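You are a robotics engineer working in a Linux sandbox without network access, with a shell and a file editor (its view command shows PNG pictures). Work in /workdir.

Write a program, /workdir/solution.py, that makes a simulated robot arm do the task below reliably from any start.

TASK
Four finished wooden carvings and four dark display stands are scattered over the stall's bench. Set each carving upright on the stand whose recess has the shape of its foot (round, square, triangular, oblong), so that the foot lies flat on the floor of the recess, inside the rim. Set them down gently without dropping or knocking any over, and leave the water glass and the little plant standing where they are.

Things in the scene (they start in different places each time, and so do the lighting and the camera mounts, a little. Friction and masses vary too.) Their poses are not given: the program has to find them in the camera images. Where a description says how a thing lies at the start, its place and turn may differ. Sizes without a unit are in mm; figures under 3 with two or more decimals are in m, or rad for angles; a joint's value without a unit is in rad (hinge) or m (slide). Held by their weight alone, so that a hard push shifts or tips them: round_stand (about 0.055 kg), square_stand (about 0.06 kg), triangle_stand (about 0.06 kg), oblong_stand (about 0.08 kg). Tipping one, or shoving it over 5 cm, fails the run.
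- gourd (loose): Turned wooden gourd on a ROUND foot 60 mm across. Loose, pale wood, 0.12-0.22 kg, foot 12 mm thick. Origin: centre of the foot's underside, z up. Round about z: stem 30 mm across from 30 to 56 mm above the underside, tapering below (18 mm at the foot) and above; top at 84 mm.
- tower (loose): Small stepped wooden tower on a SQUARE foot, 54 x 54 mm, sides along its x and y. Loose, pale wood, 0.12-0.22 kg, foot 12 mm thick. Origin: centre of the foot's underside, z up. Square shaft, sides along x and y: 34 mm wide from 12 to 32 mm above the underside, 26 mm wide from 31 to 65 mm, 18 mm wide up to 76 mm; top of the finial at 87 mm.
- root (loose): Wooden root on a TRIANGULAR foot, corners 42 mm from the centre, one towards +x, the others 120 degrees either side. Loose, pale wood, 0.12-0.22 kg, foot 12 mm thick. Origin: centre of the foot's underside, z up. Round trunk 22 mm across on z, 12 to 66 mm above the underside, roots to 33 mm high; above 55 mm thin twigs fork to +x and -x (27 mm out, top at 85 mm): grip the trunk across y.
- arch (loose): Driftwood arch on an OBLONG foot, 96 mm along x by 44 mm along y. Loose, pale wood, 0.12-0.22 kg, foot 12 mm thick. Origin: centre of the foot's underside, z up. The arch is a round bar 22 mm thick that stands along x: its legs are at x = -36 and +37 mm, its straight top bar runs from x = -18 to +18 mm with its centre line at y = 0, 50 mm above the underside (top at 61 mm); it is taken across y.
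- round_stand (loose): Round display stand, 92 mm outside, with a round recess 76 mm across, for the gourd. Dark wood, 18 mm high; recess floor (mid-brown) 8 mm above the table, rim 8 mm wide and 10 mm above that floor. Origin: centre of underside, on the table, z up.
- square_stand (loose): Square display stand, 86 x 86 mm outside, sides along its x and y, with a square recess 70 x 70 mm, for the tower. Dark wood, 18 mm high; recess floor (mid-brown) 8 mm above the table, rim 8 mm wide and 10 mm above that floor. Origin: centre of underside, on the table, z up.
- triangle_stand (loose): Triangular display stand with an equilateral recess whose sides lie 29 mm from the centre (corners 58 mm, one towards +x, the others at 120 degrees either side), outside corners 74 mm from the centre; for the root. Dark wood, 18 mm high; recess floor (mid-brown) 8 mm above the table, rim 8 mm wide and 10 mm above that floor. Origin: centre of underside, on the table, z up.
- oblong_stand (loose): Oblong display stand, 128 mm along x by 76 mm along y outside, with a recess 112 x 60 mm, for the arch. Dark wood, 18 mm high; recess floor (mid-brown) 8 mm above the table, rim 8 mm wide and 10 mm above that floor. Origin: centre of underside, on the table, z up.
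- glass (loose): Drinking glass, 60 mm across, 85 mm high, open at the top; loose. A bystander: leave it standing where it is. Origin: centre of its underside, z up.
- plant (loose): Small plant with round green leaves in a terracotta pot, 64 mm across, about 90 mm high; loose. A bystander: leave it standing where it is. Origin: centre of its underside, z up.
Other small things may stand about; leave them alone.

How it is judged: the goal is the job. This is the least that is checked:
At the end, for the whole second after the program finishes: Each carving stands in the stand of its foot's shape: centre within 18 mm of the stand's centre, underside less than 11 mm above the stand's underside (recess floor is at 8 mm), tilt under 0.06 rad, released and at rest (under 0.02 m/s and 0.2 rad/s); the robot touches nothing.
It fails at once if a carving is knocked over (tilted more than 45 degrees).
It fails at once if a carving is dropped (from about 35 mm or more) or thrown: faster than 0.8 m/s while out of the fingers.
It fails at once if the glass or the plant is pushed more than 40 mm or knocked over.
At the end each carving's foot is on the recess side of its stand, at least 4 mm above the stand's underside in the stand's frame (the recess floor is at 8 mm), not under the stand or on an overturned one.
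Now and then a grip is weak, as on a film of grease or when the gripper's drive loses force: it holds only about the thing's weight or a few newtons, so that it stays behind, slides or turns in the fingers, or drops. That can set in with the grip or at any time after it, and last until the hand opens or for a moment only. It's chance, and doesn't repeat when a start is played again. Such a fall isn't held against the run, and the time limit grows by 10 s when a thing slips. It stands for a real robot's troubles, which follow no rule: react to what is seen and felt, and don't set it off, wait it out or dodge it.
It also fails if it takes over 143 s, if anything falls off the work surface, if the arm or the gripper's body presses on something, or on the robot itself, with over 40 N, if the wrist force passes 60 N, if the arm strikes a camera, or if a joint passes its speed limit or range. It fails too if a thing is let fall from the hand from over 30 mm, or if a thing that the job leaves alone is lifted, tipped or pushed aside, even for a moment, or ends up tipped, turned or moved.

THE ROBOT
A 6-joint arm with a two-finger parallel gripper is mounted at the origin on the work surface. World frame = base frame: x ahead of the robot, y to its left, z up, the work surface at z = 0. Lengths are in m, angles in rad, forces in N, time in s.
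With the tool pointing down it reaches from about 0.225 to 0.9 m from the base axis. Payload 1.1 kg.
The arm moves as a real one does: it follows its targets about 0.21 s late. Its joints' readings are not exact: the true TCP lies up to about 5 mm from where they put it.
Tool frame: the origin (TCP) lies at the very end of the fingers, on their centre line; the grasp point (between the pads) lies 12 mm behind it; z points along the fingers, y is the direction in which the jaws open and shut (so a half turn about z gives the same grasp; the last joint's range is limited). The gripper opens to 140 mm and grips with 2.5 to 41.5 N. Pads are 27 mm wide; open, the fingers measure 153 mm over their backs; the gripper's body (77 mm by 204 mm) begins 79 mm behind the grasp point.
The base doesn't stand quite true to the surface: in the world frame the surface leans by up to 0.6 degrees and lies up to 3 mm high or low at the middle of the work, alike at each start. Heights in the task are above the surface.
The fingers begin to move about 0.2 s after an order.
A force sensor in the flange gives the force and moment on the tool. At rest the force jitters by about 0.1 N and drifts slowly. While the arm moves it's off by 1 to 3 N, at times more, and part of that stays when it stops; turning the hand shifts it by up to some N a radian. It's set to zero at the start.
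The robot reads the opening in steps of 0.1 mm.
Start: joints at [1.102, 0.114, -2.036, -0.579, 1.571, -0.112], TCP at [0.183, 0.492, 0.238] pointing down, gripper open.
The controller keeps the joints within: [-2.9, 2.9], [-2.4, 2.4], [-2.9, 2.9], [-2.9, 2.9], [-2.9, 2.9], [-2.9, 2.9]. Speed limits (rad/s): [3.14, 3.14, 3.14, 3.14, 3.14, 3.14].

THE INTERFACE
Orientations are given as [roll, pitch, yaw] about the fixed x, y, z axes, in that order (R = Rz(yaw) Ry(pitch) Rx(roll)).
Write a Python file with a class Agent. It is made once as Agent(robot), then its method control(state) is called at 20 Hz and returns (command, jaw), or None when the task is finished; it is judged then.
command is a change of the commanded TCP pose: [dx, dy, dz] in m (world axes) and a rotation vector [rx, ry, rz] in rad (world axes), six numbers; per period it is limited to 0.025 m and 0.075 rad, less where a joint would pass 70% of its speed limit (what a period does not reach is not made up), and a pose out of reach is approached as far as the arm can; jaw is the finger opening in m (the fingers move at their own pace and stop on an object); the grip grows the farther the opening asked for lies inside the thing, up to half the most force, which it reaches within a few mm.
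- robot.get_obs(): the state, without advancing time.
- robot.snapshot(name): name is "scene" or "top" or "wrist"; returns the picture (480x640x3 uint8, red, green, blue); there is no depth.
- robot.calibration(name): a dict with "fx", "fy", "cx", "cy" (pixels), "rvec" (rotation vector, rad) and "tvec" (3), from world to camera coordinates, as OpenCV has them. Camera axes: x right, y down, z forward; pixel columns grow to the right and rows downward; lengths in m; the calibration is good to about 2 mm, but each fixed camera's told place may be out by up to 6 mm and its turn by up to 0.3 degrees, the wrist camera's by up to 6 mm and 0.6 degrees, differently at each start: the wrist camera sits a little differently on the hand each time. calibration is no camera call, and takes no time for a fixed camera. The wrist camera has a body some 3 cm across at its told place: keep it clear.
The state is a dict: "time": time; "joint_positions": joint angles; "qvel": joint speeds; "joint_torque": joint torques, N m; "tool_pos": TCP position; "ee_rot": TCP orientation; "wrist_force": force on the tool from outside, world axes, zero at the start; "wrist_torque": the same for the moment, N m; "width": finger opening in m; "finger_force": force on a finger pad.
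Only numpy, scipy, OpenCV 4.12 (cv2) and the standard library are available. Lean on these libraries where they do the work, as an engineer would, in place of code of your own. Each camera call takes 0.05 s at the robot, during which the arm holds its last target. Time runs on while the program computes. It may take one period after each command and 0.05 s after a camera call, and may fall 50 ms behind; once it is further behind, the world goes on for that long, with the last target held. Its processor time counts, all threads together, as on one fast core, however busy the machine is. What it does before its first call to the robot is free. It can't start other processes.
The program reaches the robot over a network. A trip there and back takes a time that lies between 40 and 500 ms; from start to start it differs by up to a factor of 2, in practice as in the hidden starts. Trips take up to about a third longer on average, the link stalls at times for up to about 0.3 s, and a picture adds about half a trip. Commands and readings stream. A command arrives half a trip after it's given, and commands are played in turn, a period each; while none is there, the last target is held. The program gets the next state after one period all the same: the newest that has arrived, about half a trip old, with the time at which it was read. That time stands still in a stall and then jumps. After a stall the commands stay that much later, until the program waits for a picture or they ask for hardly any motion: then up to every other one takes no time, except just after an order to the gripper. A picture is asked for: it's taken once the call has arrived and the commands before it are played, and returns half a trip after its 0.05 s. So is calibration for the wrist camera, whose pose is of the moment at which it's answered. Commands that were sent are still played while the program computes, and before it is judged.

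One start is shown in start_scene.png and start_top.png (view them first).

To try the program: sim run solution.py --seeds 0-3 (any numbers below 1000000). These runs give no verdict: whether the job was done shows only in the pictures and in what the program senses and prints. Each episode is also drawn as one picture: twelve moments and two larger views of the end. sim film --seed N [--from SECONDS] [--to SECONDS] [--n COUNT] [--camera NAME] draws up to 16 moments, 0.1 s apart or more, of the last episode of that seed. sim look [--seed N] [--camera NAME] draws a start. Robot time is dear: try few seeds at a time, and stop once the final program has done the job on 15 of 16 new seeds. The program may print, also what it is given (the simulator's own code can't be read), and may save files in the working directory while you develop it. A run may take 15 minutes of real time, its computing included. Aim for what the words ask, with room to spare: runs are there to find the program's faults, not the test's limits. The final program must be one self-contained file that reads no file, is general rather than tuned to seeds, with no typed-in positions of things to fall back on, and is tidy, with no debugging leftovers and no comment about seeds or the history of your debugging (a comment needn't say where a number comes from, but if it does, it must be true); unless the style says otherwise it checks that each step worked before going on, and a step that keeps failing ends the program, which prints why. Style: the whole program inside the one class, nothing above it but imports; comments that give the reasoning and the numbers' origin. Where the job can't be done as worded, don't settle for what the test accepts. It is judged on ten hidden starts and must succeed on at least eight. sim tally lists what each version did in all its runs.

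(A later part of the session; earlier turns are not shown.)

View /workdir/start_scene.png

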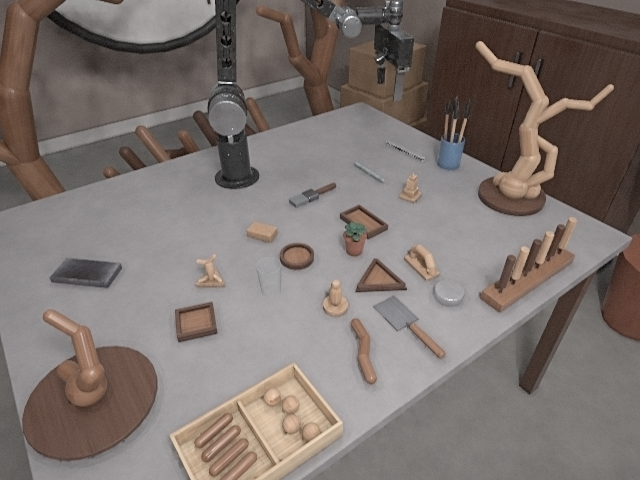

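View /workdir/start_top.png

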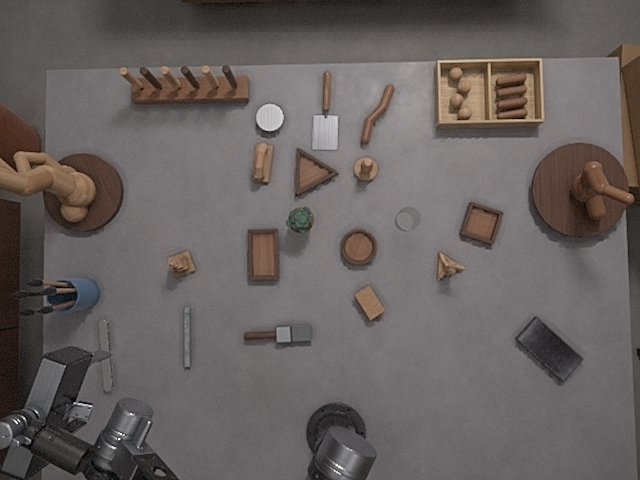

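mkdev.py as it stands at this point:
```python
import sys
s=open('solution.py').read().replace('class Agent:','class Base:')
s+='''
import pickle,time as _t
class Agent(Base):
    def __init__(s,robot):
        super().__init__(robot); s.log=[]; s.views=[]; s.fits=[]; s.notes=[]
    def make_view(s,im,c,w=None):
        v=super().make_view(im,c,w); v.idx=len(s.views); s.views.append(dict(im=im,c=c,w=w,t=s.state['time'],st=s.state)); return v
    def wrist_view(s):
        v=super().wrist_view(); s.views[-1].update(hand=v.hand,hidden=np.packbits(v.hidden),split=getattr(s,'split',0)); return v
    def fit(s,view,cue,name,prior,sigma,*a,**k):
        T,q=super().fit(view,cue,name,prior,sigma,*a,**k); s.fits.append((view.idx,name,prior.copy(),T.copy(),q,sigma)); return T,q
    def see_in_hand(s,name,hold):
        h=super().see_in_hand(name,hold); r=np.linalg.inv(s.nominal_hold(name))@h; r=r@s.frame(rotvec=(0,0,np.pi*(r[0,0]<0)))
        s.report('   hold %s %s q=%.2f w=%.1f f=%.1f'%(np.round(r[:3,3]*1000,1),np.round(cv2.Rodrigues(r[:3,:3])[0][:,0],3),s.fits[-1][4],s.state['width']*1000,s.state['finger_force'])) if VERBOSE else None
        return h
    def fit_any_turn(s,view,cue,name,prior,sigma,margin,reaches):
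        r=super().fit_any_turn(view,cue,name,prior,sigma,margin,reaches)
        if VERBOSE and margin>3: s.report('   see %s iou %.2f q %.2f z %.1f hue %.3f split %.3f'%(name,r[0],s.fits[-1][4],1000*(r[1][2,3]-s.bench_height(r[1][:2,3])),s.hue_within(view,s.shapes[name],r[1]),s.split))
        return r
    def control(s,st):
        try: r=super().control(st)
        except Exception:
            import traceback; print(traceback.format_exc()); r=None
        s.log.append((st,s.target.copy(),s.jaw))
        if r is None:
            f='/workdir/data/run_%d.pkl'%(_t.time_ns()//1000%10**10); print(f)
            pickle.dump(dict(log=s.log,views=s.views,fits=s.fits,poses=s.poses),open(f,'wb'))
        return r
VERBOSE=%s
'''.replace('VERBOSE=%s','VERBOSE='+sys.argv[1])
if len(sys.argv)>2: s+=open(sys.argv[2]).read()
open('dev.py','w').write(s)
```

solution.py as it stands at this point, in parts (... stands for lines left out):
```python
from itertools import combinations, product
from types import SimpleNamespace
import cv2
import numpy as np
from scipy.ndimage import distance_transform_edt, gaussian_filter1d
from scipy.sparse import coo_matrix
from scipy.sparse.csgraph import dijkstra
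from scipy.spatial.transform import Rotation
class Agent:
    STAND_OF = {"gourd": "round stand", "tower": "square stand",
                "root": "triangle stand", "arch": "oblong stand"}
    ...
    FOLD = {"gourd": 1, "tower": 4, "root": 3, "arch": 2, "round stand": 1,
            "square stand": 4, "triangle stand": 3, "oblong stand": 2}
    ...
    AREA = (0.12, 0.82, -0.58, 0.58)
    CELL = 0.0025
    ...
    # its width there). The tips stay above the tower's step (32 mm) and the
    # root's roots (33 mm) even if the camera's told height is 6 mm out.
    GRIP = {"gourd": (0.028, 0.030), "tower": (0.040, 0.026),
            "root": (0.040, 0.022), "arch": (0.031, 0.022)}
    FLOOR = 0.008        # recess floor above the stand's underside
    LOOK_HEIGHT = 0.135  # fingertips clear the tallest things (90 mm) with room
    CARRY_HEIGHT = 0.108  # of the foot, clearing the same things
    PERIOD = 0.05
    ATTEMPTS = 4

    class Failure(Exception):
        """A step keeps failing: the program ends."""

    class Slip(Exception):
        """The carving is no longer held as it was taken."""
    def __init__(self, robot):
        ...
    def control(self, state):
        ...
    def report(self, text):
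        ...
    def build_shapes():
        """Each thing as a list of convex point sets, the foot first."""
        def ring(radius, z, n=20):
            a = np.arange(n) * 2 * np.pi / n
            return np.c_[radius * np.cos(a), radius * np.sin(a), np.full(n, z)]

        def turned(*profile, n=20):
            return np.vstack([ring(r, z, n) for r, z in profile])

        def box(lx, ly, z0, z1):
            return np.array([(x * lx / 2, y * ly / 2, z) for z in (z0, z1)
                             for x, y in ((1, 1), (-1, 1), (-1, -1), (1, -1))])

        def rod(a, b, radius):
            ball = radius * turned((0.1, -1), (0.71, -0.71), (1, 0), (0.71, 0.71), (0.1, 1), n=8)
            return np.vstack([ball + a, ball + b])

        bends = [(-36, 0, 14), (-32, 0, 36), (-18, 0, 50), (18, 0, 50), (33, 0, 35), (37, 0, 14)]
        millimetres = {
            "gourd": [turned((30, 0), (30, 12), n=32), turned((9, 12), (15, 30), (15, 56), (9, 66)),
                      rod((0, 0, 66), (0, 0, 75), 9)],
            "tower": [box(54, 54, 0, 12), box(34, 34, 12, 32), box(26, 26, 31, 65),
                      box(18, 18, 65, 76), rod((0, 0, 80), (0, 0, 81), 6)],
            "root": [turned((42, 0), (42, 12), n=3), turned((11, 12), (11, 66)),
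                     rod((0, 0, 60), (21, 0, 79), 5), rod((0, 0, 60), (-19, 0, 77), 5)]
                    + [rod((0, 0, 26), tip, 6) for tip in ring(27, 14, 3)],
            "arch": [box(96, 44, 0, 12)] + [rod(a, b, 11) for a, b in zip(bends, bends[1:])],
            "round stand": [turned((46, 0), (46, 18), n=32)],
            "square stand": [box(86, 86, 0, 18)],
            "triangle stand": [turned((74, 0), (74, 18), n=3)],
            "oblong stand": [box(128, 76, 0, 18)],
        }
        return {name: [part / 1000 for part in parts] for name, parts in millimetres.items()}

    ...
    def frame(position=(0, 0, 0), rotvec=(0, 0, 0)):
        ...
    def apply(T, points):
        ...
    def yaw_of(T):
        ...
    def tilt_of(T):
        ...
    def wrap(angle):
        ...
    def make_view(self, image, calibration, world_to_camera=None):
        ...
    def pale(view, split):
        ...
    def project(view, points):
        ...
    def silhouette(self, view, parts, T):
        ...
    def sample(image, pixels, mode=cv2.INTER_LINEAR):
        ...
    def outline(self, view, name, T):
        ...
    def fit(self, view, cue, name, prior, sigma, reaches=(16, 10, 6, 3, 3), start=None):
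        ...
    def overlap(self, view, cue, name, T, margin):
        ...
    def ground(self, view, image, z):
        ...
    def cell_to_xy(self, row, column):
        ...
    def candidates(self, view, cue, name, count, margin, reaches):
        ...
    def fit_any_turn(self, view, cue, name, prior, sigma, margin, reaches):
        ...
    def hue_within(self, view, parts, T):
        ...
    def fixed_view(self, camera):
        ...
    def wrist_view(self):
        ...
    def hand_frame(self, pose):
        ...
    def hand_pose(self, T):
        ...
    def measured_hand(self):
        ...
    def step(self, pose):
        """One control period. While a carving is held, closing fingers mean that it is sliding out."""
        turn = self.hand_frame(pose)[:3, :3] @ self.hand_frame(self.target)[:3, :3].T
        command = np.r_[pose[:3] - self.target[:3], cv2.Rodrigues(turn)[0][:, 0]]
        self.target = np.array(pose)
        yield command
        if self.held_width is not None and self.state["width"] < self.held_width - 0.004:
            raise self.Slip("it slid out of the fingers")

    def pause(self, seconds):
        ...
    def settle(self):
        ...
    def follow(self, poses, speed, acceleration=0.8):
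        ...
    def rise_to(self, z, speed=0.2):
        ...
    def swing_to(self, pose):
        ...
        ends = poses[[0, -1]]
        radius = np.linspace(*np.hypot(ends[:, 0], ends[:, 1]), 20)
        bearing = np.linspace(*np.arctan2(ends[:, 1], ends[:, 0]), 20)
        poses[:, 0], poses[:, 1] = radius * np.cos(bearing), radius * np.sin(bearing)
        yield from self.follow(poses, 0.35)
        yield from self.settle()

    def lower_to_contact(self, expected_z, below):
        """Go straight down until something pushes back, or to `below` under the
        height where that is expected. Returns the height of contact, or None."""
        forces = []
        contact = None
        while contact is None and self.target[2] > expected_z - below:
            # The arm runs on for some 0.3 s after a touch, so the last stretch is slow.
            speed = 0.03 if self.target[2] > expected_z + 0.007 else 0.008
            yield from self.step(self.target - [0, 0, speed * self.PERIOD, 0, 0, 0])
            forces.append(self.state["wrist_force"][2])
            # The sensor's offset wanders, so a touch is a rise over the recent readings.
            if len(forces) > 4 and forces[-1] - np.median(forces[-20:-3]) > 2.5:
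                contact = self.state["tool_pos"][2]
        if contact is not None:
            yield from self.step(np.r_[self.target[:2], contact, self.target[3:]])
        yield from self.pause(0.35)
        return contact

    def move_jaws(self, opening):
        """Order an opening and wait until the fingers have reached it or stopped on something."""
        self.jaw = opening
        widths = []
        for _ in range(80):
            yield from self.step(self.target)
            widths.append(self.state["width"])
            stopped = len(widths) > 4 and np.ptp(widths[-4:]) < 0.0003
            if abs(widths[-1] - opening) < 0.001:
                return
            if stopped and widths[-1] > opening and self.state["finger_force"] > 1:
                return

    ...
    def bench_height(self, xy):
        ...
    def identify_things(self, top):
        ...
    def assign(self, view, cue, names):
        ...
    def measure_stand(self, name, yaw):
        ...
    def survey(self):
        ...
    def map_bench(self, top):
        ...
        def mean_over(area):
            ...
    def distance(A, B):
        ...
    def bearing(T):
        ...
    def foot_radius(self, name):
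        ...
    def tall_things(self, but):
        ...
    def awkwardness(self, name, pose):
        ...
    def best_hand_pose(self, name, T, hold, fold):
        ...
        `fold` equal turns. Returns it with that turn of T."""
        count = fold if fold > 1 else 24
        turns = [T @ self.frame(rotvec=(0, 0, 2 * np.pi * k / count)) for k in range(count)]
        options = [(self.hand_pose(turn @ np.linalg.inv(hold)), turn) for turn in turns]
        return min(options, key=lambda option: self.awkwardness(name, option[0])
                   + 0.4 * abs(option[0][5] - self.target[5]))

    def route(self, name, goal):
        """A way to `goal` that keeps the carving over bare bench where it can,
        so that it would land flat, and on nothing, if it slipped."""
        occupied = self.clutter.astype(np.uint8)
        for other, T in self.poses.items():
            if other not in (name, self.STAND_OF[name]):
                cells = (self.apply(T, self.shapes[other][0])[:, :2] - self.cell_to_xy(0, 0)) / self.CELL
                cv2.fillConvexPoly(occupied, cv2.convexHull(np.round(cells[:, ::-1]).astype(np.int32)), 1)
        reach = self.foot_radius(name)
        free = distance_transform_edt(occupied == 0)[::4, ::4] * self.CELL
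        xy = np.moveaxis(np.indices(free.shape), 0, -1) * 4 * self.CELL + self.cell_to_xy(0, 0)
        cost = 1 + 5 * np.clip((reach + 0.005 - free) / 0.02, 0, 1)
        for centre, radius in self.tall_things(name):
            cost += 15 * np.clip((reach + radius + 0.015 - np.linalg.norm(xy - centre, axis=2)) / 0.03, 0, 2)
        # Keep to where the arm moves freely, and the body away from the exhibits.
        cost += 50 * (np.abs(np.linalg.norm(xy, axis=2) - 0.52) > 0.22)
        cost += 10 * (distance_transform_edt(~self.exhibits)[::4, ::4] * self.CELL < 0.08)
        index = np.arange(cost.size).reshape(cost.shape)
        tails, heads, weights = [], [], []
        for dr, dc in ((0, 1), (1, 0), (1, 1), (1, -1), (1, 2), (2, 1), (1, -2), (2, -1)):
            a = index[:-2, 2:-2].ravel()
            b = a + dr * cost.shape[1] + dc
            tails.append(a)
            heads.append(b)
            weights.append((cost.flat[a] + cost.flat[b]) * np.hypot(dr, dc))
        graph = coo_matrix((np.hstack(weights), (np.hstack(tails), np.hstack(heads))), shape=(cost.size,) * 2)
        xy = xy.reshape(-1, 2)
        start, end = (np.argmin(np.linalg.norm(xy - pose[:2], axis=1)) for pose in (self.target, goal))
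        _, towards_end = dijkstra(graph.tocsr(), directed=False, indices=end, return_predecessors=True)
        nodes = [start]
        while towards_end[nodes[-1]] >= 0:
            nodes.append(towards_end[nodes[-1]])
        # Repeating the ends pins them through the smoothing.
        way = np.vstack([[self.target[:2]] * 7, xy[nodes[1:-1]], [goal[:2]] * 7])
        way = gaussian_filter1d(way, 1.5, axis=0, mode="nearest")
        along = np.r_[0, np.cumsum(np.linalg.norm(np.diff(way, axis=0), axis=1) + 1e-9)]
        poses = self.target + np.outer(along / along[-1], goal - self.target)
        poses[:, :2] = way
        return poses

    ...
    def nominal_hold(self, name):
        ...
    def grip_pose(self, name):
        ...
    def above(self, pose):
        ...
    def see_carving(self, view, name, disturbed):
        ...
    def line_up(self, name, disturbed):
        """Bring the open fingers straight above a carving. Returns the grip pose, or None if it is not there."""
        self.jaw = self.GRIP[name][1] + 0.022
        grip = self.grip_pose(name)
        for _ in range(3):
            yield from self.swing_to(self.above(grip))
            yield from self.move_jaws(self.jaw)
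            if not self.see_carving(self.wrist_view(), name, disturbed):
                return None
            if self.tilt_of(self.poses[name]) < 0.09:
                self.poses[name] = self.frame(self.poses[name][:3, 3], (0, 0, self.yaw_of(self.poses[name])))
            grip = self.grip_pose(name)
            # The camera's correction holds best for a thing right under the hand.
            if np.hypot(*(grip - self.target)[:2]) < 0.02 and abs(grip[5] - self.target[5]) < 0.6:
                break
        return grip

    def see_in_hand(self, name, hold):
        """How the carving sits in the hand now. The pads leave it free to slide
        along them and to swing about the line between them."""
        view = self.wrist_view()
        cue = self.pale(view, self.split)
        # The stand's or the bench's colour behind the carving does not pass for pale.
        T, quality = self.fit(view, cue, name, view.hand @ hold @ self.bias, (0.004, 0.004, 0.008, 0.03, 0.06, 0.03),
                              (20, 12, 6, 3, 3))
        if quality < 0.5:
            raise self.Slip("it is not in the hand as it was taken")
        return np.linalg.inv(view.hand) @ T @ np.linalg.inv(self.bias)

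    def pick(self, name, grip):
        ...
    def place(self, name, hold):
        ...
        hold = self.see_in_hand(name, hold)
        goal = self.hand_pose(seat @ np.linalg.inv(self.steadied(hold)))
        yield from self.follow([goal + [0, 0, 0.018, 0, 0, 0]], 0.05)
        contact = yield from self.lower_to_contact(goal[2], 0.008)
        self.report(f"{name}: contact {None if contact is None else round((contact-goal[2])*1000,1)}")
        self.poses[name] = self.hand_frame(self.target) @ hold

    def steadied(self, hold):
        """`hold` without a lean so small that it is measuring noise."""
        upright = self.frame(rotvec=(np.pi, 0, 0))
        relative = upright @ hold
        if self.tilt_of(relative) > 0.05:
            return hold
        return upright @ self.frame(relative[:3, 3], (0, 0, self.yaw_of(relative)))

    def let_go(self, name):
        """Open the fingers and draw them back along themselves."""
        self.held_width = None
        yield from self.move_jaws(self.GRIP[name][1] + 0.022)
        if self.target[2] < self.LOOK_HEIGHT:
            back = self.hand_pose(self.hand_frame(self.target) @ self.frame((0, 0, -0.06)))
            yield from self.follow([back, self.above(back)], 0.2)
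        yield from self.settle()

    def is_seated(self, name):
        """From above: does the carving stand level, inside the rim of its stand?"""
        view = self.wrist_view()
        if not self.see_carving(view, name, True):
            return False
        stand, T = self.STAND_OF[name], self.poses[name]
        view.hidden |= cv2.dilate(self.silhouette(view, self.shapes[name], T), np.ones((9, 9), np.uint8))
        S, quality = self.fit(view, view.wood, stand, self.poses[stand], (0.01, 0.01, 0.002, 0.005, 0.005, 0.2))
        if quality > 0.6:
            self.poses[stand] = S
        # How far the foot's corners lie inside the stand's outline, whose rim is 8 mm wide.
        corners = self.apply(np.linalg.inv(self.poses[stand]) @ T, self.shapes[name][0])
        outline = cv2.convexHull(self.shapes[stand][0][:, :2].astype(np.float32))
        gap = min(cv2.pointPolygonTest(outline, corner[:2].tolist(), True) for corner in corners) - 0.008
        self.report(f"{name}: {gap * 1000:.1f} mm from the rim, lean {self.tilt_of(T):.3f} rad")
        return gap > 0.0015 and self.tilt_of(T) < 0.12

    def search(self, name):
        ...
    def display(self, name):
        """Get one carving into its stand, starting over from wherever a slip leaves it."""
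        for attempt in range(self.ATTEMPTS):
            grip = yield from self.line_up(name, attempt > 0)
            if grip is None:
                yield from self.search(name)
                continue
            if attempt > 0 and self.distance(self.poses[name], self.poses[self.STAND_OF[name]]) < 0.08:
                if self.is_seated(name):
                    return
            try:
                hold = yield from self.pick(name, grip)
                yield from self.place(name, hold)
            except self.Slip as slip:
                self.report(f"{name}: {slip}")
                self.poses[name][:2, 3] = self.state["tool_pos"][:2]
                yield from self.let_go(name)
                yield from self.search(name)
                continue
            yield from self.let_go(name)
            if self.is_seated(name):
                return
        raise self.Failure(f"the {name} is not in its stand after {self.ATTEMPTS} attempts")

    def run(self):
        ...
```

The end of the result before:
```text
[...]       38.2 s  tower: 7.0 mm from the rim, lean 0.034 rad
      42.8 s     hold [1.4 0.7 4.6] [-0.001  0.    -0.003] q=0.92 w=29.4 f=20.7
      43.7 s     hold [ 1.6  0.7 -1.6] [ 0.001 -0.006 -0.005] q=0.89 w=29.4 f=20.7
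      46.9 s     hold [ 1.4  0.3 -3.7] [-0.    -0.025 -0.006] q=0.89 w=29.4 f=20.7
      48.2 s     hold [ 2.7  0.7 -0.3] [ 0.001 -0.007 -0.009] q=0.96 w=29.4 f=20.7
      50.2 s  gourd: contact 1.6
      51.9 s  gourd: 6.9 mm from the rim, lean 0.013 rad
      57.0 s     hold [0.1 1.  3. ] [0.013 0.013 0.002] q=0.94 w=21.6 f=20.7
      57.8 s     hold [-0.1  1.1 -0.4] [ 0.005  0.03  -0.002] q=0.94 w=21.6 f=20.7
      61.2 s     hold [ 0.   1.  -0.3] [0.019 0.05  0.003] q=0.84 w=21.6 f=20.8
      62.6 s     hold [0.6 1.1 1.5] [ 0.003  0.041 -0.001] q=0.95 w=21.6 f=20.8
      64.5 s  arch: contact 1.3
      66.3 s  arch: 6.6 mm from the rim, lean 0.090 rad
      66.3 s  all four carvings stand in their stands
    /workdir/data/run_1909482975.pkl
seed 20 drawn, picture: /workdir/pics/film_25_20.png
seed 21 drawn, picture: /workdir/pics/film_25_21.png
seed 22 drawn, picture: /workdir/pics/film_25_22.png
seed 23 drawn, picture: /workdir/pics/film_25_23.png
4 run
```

```bash
cd /workdir; cat > tune.py <<'E'
import pickle,glob,sys,numpy as np,cv2
from scipy.optimize import minimize
from solution import Agent
A=Agent(None); cv2.setNumThreads(1)
name=sys.argv[1]
def ring(r,z,n=20):
    a=np.arange(n)*2*np.pi/n; return np.c_[r*np.cos(a),r*np.sin(a),np.full(n,z)]
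def turned(*p,n=20): return np.vstack([ring(r,z,n) for r,z in p])
def box(lx,ly,z0,z1): return np.array([(x*lx/2,y*ly/2,z) for z in (z0,z1) for x,y in ((1,1),(-1,1),(-1,-1),(1,-1))])
def rod(a,b,r):
    ball=r*turned((.1,-1),(.71,-.71),(1,0),(.71,.71),(.1,1),n=8); return np.vstack([ball+a,ball+b])
def shape(p):
    if name=='arch':
        b=[(-36,0,14),(-p[0],p[4],p[1]),(-18,0,50),(18,0,50),(p[2],p[5],p[3]),(37,0,14)]
        s=[box(96,44,0,12)]+[rod(a,c,11) for a,c in zip(b,b[1:])]
    if name=='root':
        s=[turned((42,0),(42,12),n=3),turned((11,12),(11,66)),rod((0,0,60),(p[0],p[1],p[2]),p[3]),rod((0,0,60),(p[4],p[5],p[6]),p[7])]+[rod((0,0,26),t,6) for t in ring(27,14,3)]
    if name=='gourd':
        s=[turned((30,0),(30,12),n=32),turned((9,12),(15,30),(15,56),(p[0],p[1])),rod((0,0,66),(0,0,84-p[2]),p[2])]
    return [x/1000 for x in s]
p0={'arch':[32,36,33,35,0,0],'root':[21,0,79,5,-19,0,77,5],'gourd':[9,66,9]}[name]
S=[]
for f in sorted(glob.glob('data/run_1[79]*')):
    d=pickle.load(open(f,'rb'))
    for i,x in enumerate(d['views']):
        if 'hidden' not in x or not x['split']: continue
        v=A.make_view(x['im'],x['c'],x['w']); v.hidden=np.unpackbits(x['hidden']).reshape(480,640); cue=A.pale(v,x['split'])
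        c=[(A.overlap(v,cue,name,T,5),T) for j,n,p,T,q,s in d['fits'] if j==i and n==name and s[3]==.003]
        if c: S.append((v,cue,max(c,key=lambda e:e[0])[1]))
for f in sorted(glob.glob('data/views*')):
    V=pickle.load(open(f,'rb'))[0]; v=A.make_view(V[0]['im'],V[0]['cal']); T0=A.candidates(v,A.pale(v,.45),name,7,3,(4,3,2))[0][1]
    for x in V[3:]:
        if x['n']!='wrist':continue
        w=A.make_view(x['im'],x['cal']); p=A.project(w,T0[None,:3,3])[0]
        if not(40<p[0]<560 and 40<p[1]<320):continue
        cue=A.pale(w,.46); S.append((w,cue,A.fit_any_turn(w,cue,name,T0,(.02,.02,.01,.005,.005,.3),5,(20,12,6,3,3))[1]))
print(len(S))
F=A.frame(rotvec=(0,0,np.pi))
def cost(p,pr=False):
    A.shapes[name]=shape(p); r=[max(A.overlap(v,c,name,T@X,8) for X in ([np.eye(4),F] if name=='arch' else [np.eye(4)])) for v,c,T in S]
    if pr: print(np.round(r,3))
    return -np.mean(r)+2e-5*np.sum((np.array(p)-p0)**2)
cost(p0,1)
r=minimize(cost,p0,method='Nelder-Mead',options=dict(maxfev=500,initial_simplex=np.vstack([p0,p0+np.eye(len(p0))*3])))
print(name,r.x.round(1));cost(r.x,1)
for p in (p0,r.x):
    A.shapes[name]=shape(p)
    print([round(float(A.tilt_of(A.fit(v,c,name,T,(.02,.02,.008,.1,.1,.3))[0])),3) for v,c,T in S])
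E
for n in arch root gourd; do python3 tune.py $n > tune_$n.txt & done; wait; cat tune_*.txt
```

```text
9
[0.954 0.963 0.958 0.914 0.977 0.967 0.938 0.964 0.958]
arch [32.4 36.3 34.6 36.  -0.4 -0.8]
[0.959 0.972 0.962 0.918 0.981 0.964 0.944 0.964 0.966]
[0.075, 0.09, 0.086, 0.094, 0.061, 0.071, 0.011, 0.09, 0.037]
[0.073, 0.09, 0.056, 0.061, 0.053, 0.068, 0.009, 0.085, 0.035]
10
[0.958 0.974 0.964 0.962 0.954 0.974 0.954 0.98  0.96  0.94 ]
gourd [ 9.  66.  10.7]
[0.968 0.976 0.972 0.966 0.958 0.977 0.965 0.98  0.953 0.951]
[0.02, 0.016, 0.022, 0.014, 0.023, 0.016, 0.019, 0.02, 0.023, 0.032]
[0.006, 0.008, 0.005, 0.006, 0.02, 0.006, 0.008, 0.02, 0.025, 0.024]
7
[0.956 0.928 0.961 0.952 0.954 0.932 0.92 ]
root [ 21.   -0.9  76.7   5.2 -18.2   2.6  78.7   4. ]
[0.964 0.944 0.962 0.966 0.958 0.968 0.929]
[0.021, 0.022, 0.015, 0.025, 0.021, 0.04, 0.043]
[0.008, 0.017, 0.003, 0.013, 0.008, 0.01, 0.032]
```

```bash
cd /workdir; python3 - <<'E'
s=open('solution.py').read()
def rep(a,b):
    global s
    assert s.count(a)==1,(a,s.count(a)); s=s.replace(a,b)
def between(a,b,new):
    global s
    i=s.index(a); j=s.index(b,i); s=s[:i]+new+s[j:]
rep("rod((0, 0, 66), (0, 0, 75), 9)","rod((0, 0, 66), (0, 0, 73.5), 10.5)")
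rep("rod((0, 0, 60), (21, 0, 79), 5), rod((0, 0, 60), (-19, 0, 77), 5)","rod((0, 0, 60), (21, -1, 77), 5), rod((0, 0, 60), (-18, 2.5, 79), 4)")
rep("(-32, 0, 36), (-18, 0, 50), (18, 0, 50), (33, 0, 35)","(-33, 0, 36), (-18, 0, 50), (18, 0, 50), (34, 0, 36)")
rep("    PERIOD = 0.05\n","    SHUT = 0.002         # jaw order for gripping\n    FIRM = 15.0          # N; a sound grip reads 20.7, half the gripper's most\n    PERIOD = 0.05\n")
rep('''        if self.held_width is not None and self.state["width"] < self.held_width - 0.004:
            raise self.Slip("it slid out of the fingers")
''','''        if self.held_width is not None:
            if self.state["width"] < self.held_width - 0.003:
                raise self.Slip("it is sliding out of the fingers")
            if self.state["finger_force"] < self.FIRM:
                raise self.Slip("the grip is weak")
''')
rep('"""One control period. While a carving is held, closing fingers mean that it is sliding out."""','"""One control period, watching the grip while a carving is carried."""')
between("    def lower_to_contact","    def move_jaws",'''    def lower(self, slow_below, lowest):
        """Go straight down to `lowest`, or until something pushes back. True if it did."""
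        forces = []
        while self.target[2] > lowest:
            # The arm runs on for some 0.3 s after a touch, at about 2 N per mm:
            # the stretch where a touch is expected is taken slowly.
            speed = 0.05 if self.target[2] > slow_below + 0.01 else 0.025 if self.target[2] > slow_below else 0.008
            z = max(self.target[2] - speed * self.PERIOD, lowest)
            yield from self.step(np.r_[self.target[:2], z, self.target[3:]])
            forces.append(self.state["wrist_force"][2])
            # The sensor's offset wanders, so a touch is a rise over the recent readings.
            if len(forces) > 4 and forces[-1] - np.median(forces[-20:-3]) > 2.5:
                yield from self.halt()
                return True
        return False

    def halt(self):
        """Take back the descent that the lagging arm has not made yet."""
        z = np.clip(self.state["tool_pos"][2], self.target[2], self.target[2] + 0.024)
        yield from self.step(np.r_[self.target[:2], z, self.target[3:]])
        yield from self.pause(0.35)

''')
between("    def route(self","        index = np.arange(cost.size)",'''    def hazards(self, name):
        """A 10 mm grid of places, and how bad each is for this carving to come down on (0: bare bench)."""
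        occupied = self.clutter.astype(np.uint8)
        for other, T in self.poses.items():
            if other != name:
                cells = (self.apply(T, self.shapes[other][0])[:, :2] - self.cell_to_xy(0, 0)) / self.CELL
                cv2.fillConvexPoly(occupied, cv2.convexHull(np.round(cells[:, ::-1]).astype(np.int32)), 1)
        reach = self.foot_radius(name)
        free = distance_transform_edt(occupied == 0)[::4, ::4] * self.CELL
        xy = np.moveaxis(np.indices(free.shape), 0, -1) * 4 * self.CELL + self.cell_to_xy(0, 0)
        cost = 5 * np.clip((reach + 0.01 - free) / 0.025, 0, 1)
        for centre, radius in self.tall_things(name):
            cost += 15 * np.clip((reach + radius + 0.015 - np.linalg.norm(xy - centre, axis=2)) / 0.03, 0, 2)
        # Keep to where the arm moves freely, and the body away from the exhibits.
        cost += 50 * (np.abs(np.linalg.norm(xy, axis=2) - 0.52) > 0.22)
        cost += 10 * (distance_transform_edt(~self.exhibits)[::4, ::4] * self.CELL < 0.08)
        return xy, cost

    def route(self, name, goal):
        """A way to `goal` that keeps the carving over bare bench where it can,
        so that it would land flat, and on nothing, if it slipped."""
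        xy, cost = self.hazards(name)
        cost += 1
''')
rep("self.poses[name]) < 0.09","self.poses[name]) < 0.11")
rep("self.tilt_of(T) < 0.12","self.tilt_of(T) < 0.15")
between("    def see_in_hand","    def steadied",'''    def see_in_hand(self, name, hold, bias):
        """How the carving sits in the hand now, given how it last sat and the fit's own error.
        The pads leave it free to slide along them and to swing about the line between them."""
        view = self.wrist_view()
        cue = self.pale(view, self.split)
        pad = self.frame((0, 0, -0.012))
        results = []
        for slide, swing in product((0, 0.012, 0.024), (0, -0.25, 0.25)):
            moved = pad @ self.frame((0, 0, slide), (0, swing, 0)) @ np.linalg.inv(pad) @ hold
            T, quality = self.fit(view, cue, name, view.hand @ moved @ bias,
                                  (0.004, 0.004, 0.008, 0.03, 0.06, 0.03), (16, 10, 6, 3, 3))
            results.append((quality, T))
            if quality > 0.85:
                break
        quality, T = max(results, key=lambda entry: entry[0])
        if quality < 0.6:
            raise self.Slip("it is not in the hand as it was taken")
        return np.linalg.inv(view.hand) @ T @ np.linalg.inv(bias)

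    def checked_hold(self, name, hold, bias):
        """`hold` itself unless a new look differs by more than it scatters (some 4 mm and 0.05 rad)."""
        seen = self.see_in_hand(name, hold, bias)
        change = np.linalg.inv(hold) @ seen
        turn = np.linalg.norm(cv2.Rodrigues(change[:3, :3])[0])
        if np.hypot(*change[:2, 3]) < 0.0035 and abs(change[2, 3]) < 0.006 and turn < 0.07:
            return hold
        self.report(f"{name}: it has shifted in the fingers; allowing for that")
        return seen

    def pick(self, name, grip):
        """Take the carving and lift it just clear. Returns its pose in the hand and the in-hand fit's error."""
        approach = self.hand_frame(grip) @ self.frame((0, 0, -0.065))
        yield from self.follow([self.hand_pose(approach)], 0.15)
        yield from self.follow([grip], 0.12)
        yield from self.settle()
        yield from self.move_jaws(self.SHUT)
        yield from self.pause(0.15)
        if abs(self.state["width"] - self.GRIP[name][1]) > 0.005:
            raise self.Slip(f"the fingers closed to {self.state['width'] * 1000:.0f} mm")
        self.held_width = self.state["width"]
        # The carving still rests where it was measured, so a difference in height or
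        # lean in this look is the fit's own error, and is taken out of the later looks.
        hold = np.linalg.inv(self.measured_hand()) @ self.poses[name]
        error = np.linalg.inv(hold) @ self.see_in_hand(name, hold, np.eye(4))
        lean = Rotation.from_matrix(error[:3, :3]).as_rotvec() * [1, 1, 0]
        bias = self.frame((0, 0, error[2, 3]), np.clip(lean, -0.05, 0.05))
        hold = hold @ error @ np.linalg.inv(bias)
        yield from self.rise_to(grip[2] + 0.015, 0.08)
        yield from self.settle()
        if (self.see_in_hand(name, hold, bias) - hold)[2, 3] > 0.005:
            raise self.Slip("it did not rise with the hand")
        return hold, bias

    def place(self, name, hold, bias):
        """Carry the held carving to its stand and set it on the recess floor."""
        stand = self.poses[self.STAND_OF[name]]
        bench = self.bench_height(stand[:2, 3])
        seat = self.frame([*stand[:2, 3], bench + self.FLOOR], (0, 0, self.yaw_of(stand)))
        goal, seat = self.best_hand_pose(name, seat, self.steadied(hold), self.FOLD[name])
        height = self.CARRY_HEIGHT + hold[2, 3]
        yield from self.rise_to(height + self.bench_height(self.target[:2]))
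        yield from self.follow(self.route(name, np.r_[goal[:2], height + bench, goal[3:]]), 0.25, 0.5)
        # Look before coming down, and once more 12 mm above the rim.
        for last in (False, True):
            yield from self.settle()
            hold = self.checked_hold(name, hold, bias)
            goal = self.hand_pose(seat @ np.linalg.inv(self.steadied(hold)))
            yield from self.follow([np.r_[goal[:2], self.target[2], goal[3:]]], 0.1)
            if not last and (yield from self.lower(-np.inf, goal[2] + 0.022)):
                raise self.Slip("it touched something above the stand")
        # A grip that fails from here on only lets it down into the recess.
        self.held_width = None
        touched = yield from self.lower(goal[2] + 0.007, goal[2] - 0.01)
        self.report(f"{name}: " + (f"touched down {(self.target[2] - goal[2]) * 1000:+.1f} mm from the expected height"
                                   if touched else "felt no touch"))
        self.poses[name] = seat

''')
between("    def let_go","    def is_seated",'''    def put_down(self, name):
        """After a slip: if the carving is still between the fingers, lower it
        where it stood, into its stand or onto bare bench, whichever is nearest."""
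        self.held_width = None
        known = [self.poses[name][:2, 3].copy(), self.poses[self.STAND_OF[name]][:2, 3]]
        self.poses[name][:2, 3] = self.state["tool_pos"][:2]
        yield from self.halt()
        if self.state["width"] < self.SHUT + 0.003:
            return
        if min(np.linalg.norm(spot - self.target[:2]) for spot in known) > 0.012:
            xy, cost = self.hazards(name)
            spots = np.vstack([xy[cost == 0], known[0]])
            spot = spots[np.argmin(np.linalg.norm(spots - self.target[:2], axis=1))]
            yield from self.follow(self.route(name, np.r_[spot, self.target[2:]]), 0.15, 0.4)
            yield from self.settle()
        # It can only have slid down, so it touches at or above the height it was taken at.
        lowest = self.bench_height(self.target[:2]) + self.GRIP[name][0] - 0.005
        while self.target[2] > lowest and self.state["width"] > self.SHUT + 0.003:
            self.poses[name][:2, 3] = self.target[:2]
            if (yield from self.lower(np.inf, lowest, 0.02)):
                break

    def let_go(self, name):
        """Open the fingers and draw them back along themselves."""
        yield from self.move_jaws(self.GRIP[name][1] + 0.022)
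        if self.target[2] < self.LOOK_HEIGHT:
            back = self.hand_pose(self.hand_frame(self.target) @ self.frame((0, 0, -0.06)))
            yield from self.follow([back, self.above(back)], 0.2)
        yield from self.settle()

''')
# one guarded descent, with the speed given by the caller
between("    def lower(self","    def halt",'''    def lower(self, lowest, speed_at):
        """Go straight down to `lowest`, or until something pushes back or the
        fingers are found empty. True if it was stopped short. The arm runs on for
        some 0.3 s after a touch, at about 2 N per mm, so the speeds are low."""
        forces = []
        while self.target[2] > lowest:
            z = max(self.target[2] - speed_at(self.target[2]) * self.PERIOD, lowest)
            yield from self.step(np.r_[self.target[:2], z, self.target[3:]])
            forces.append(self.state["wrist_force"][2])
            # The sensor's offset wanders, so a touch is a rise over the recent readings.
            if self.is_empty() or (len(forces) > 4 and forces[-1] - np.median(forces[-20:-3]) > 2.5):
                yield from self.halt()
                return True
        return False

    def is_empty(self):
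        return self.state["width"] < self.SHUT + 0.003

''')
rep("self.lower(-np.inf, goal[2] + 0.022)","self.lower(goal[2] + 0.022, lambda z: 0.055)")
rep("self.lower(goal[2] + 0.007, goal[2] - 0.01)","self.lower(goal[2] - 0.01, lambda z: 0.025 if z > goal[2] + 0.007 else 0.008)")
rep('''        if self.state["width"] < self.SHUT + 0.003:
            return''','''        if self.is_empty():
            return''')
between("        while self.target[2] > lowest and self.state","    def let_go",'''        yield from self.lower(lowest, lambda z: 0.025)
        self.poses[name][:2, 3] = self.target[:2]

''')
between("                hold = yield from self.pick","                yield from self.search(name)\n                continue\n            yield from self.let_go",'''                hold, bias = yield from self.pick(name, grip)
                yield from self.place(name, hold, bias)
            except self.Slip as slip:
                self.report(f"{name}: {slip}")
                yield from self.put_down(name)
                yield from self.let_go(name)
''')
rep('''                yield from self.let_go(name)
                yield from self.search(name)
''','''                yield from self.let_go(name)
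                if not self.see_carving(self.wrist_view(), name, True):
                    yield from self.search(name)
''')
open('solution.py','w').write(s)
s=open('mkdev.py').read()
s=s.replace("see_in_hand(s,name,hold)","see_in_hand(s,name,hold,b)").replace("see_in_hand(name,hold)","see_in_hand(name,hold,b)")
open('mkdev.py','w').write(s)
E
cat > inject.py <<'E'

Logged=Agent
class Agent(Logged):
    """Test only: loosens the jaws once per carving, part of the way along its first carry."""
    def __init__(s,r):
        super().__init__(r); s.done=set(); s.at=None; s.loose=0; s.rng=np.random.default_rng(); s.FIRM=-1
    def route(s,name,goal):
        w=super().route(name,goal)
        if name not in s.done:
            s.done.add(name); L=np.linalg.norm(np.diff(w[:,:2],axis=0),axis=1).sum()
            s.at=s.state['time']+s.rng.uniform(0.1,L/0.25+0.3)
        return w
    def control(s,st):
        r=super().control(st)
        if r is None: return r
        if s.at is not None and st['time']>s.at:
            s.at=None; s.loose=LOOSE; s.w=st['width']+0.0008; s.report('INJECT')
        if s.loose: s.loose-=1; return r[0],s.w
        return r
LOOSE=6
E
python3 mkdev.py 0 inject.py; sim run dev.py --seeds 24-26
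```

```text
seed 24: stopped at 65.43 s: the force at the wrist passed 60 N (65.43 s, 0.62 s of it while the program computed)
  peaks (forces smoothed over 0.04 s; joint_speed as a share of its limit): {'wrist_N': 65.93, 'joint_speed': 0.45}
  printed:
      11.1 s  found all four pairs; wrist camera corrected by [ 3.6 -5.7] mm
      17.5 s  INJECT
      24.7 s  arch: touched down +1.9 mm from the expected height
      26.7 s  arch: 5.4 mm from the rim, lean 0.090 rad
      34.5 s  INJECT
      35.1 s  root: it is sliding out of the fingers
      48.6 s  root: touched down +7.2 mm from the expected height
      50.7 s  root: 4.1 mm from the rim, lean 0.019 rad
      58.5 s  INJECT
      59.2 s  tower: it is sliding out of the fingers
seed 25: ran (44.18 s, 1.02 s of it while the program computed)
  peaks (forces smoothed over 0.04 s; joint_speed as a share of its limit): {'wrist_N': 1.3, 'joint_speed': 0.37}
  printed:
      10.9 s  found all four pairs; wrist camera corrected by [-3.7 -5.4] mm
    Stopped: the root is not in its stand after 4 attempts
    /workdir/data/run_2154438991.pkl
seed 26: ran (47.66 s, 0.35 s of it while the program computed)
  peaks (forces smoothed over 0.04 s; joint_speed as a share of its limit): {'wrist_N': 2.7, 'joint_speed': 0.37}
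  printed:
      10.8 s  found all four pairs; wrist camera corrected by [-8.1 -2.6] mm
      18.9 s  INJECT
      19.5 s  tower: it is sliding out of the fingers
    Stopped: the tower is not in its stand after 4 attempts
    /workdir/data/run_2169478232.pkl
seed 24 drawn, picture: /workdir/pics/film_28_24.png
seed 25 drawn, picture: /workdir/pics/film_28_25.png
seed 26 drawn, picture: /workdir/pics/film_28_26.png
3 run
```

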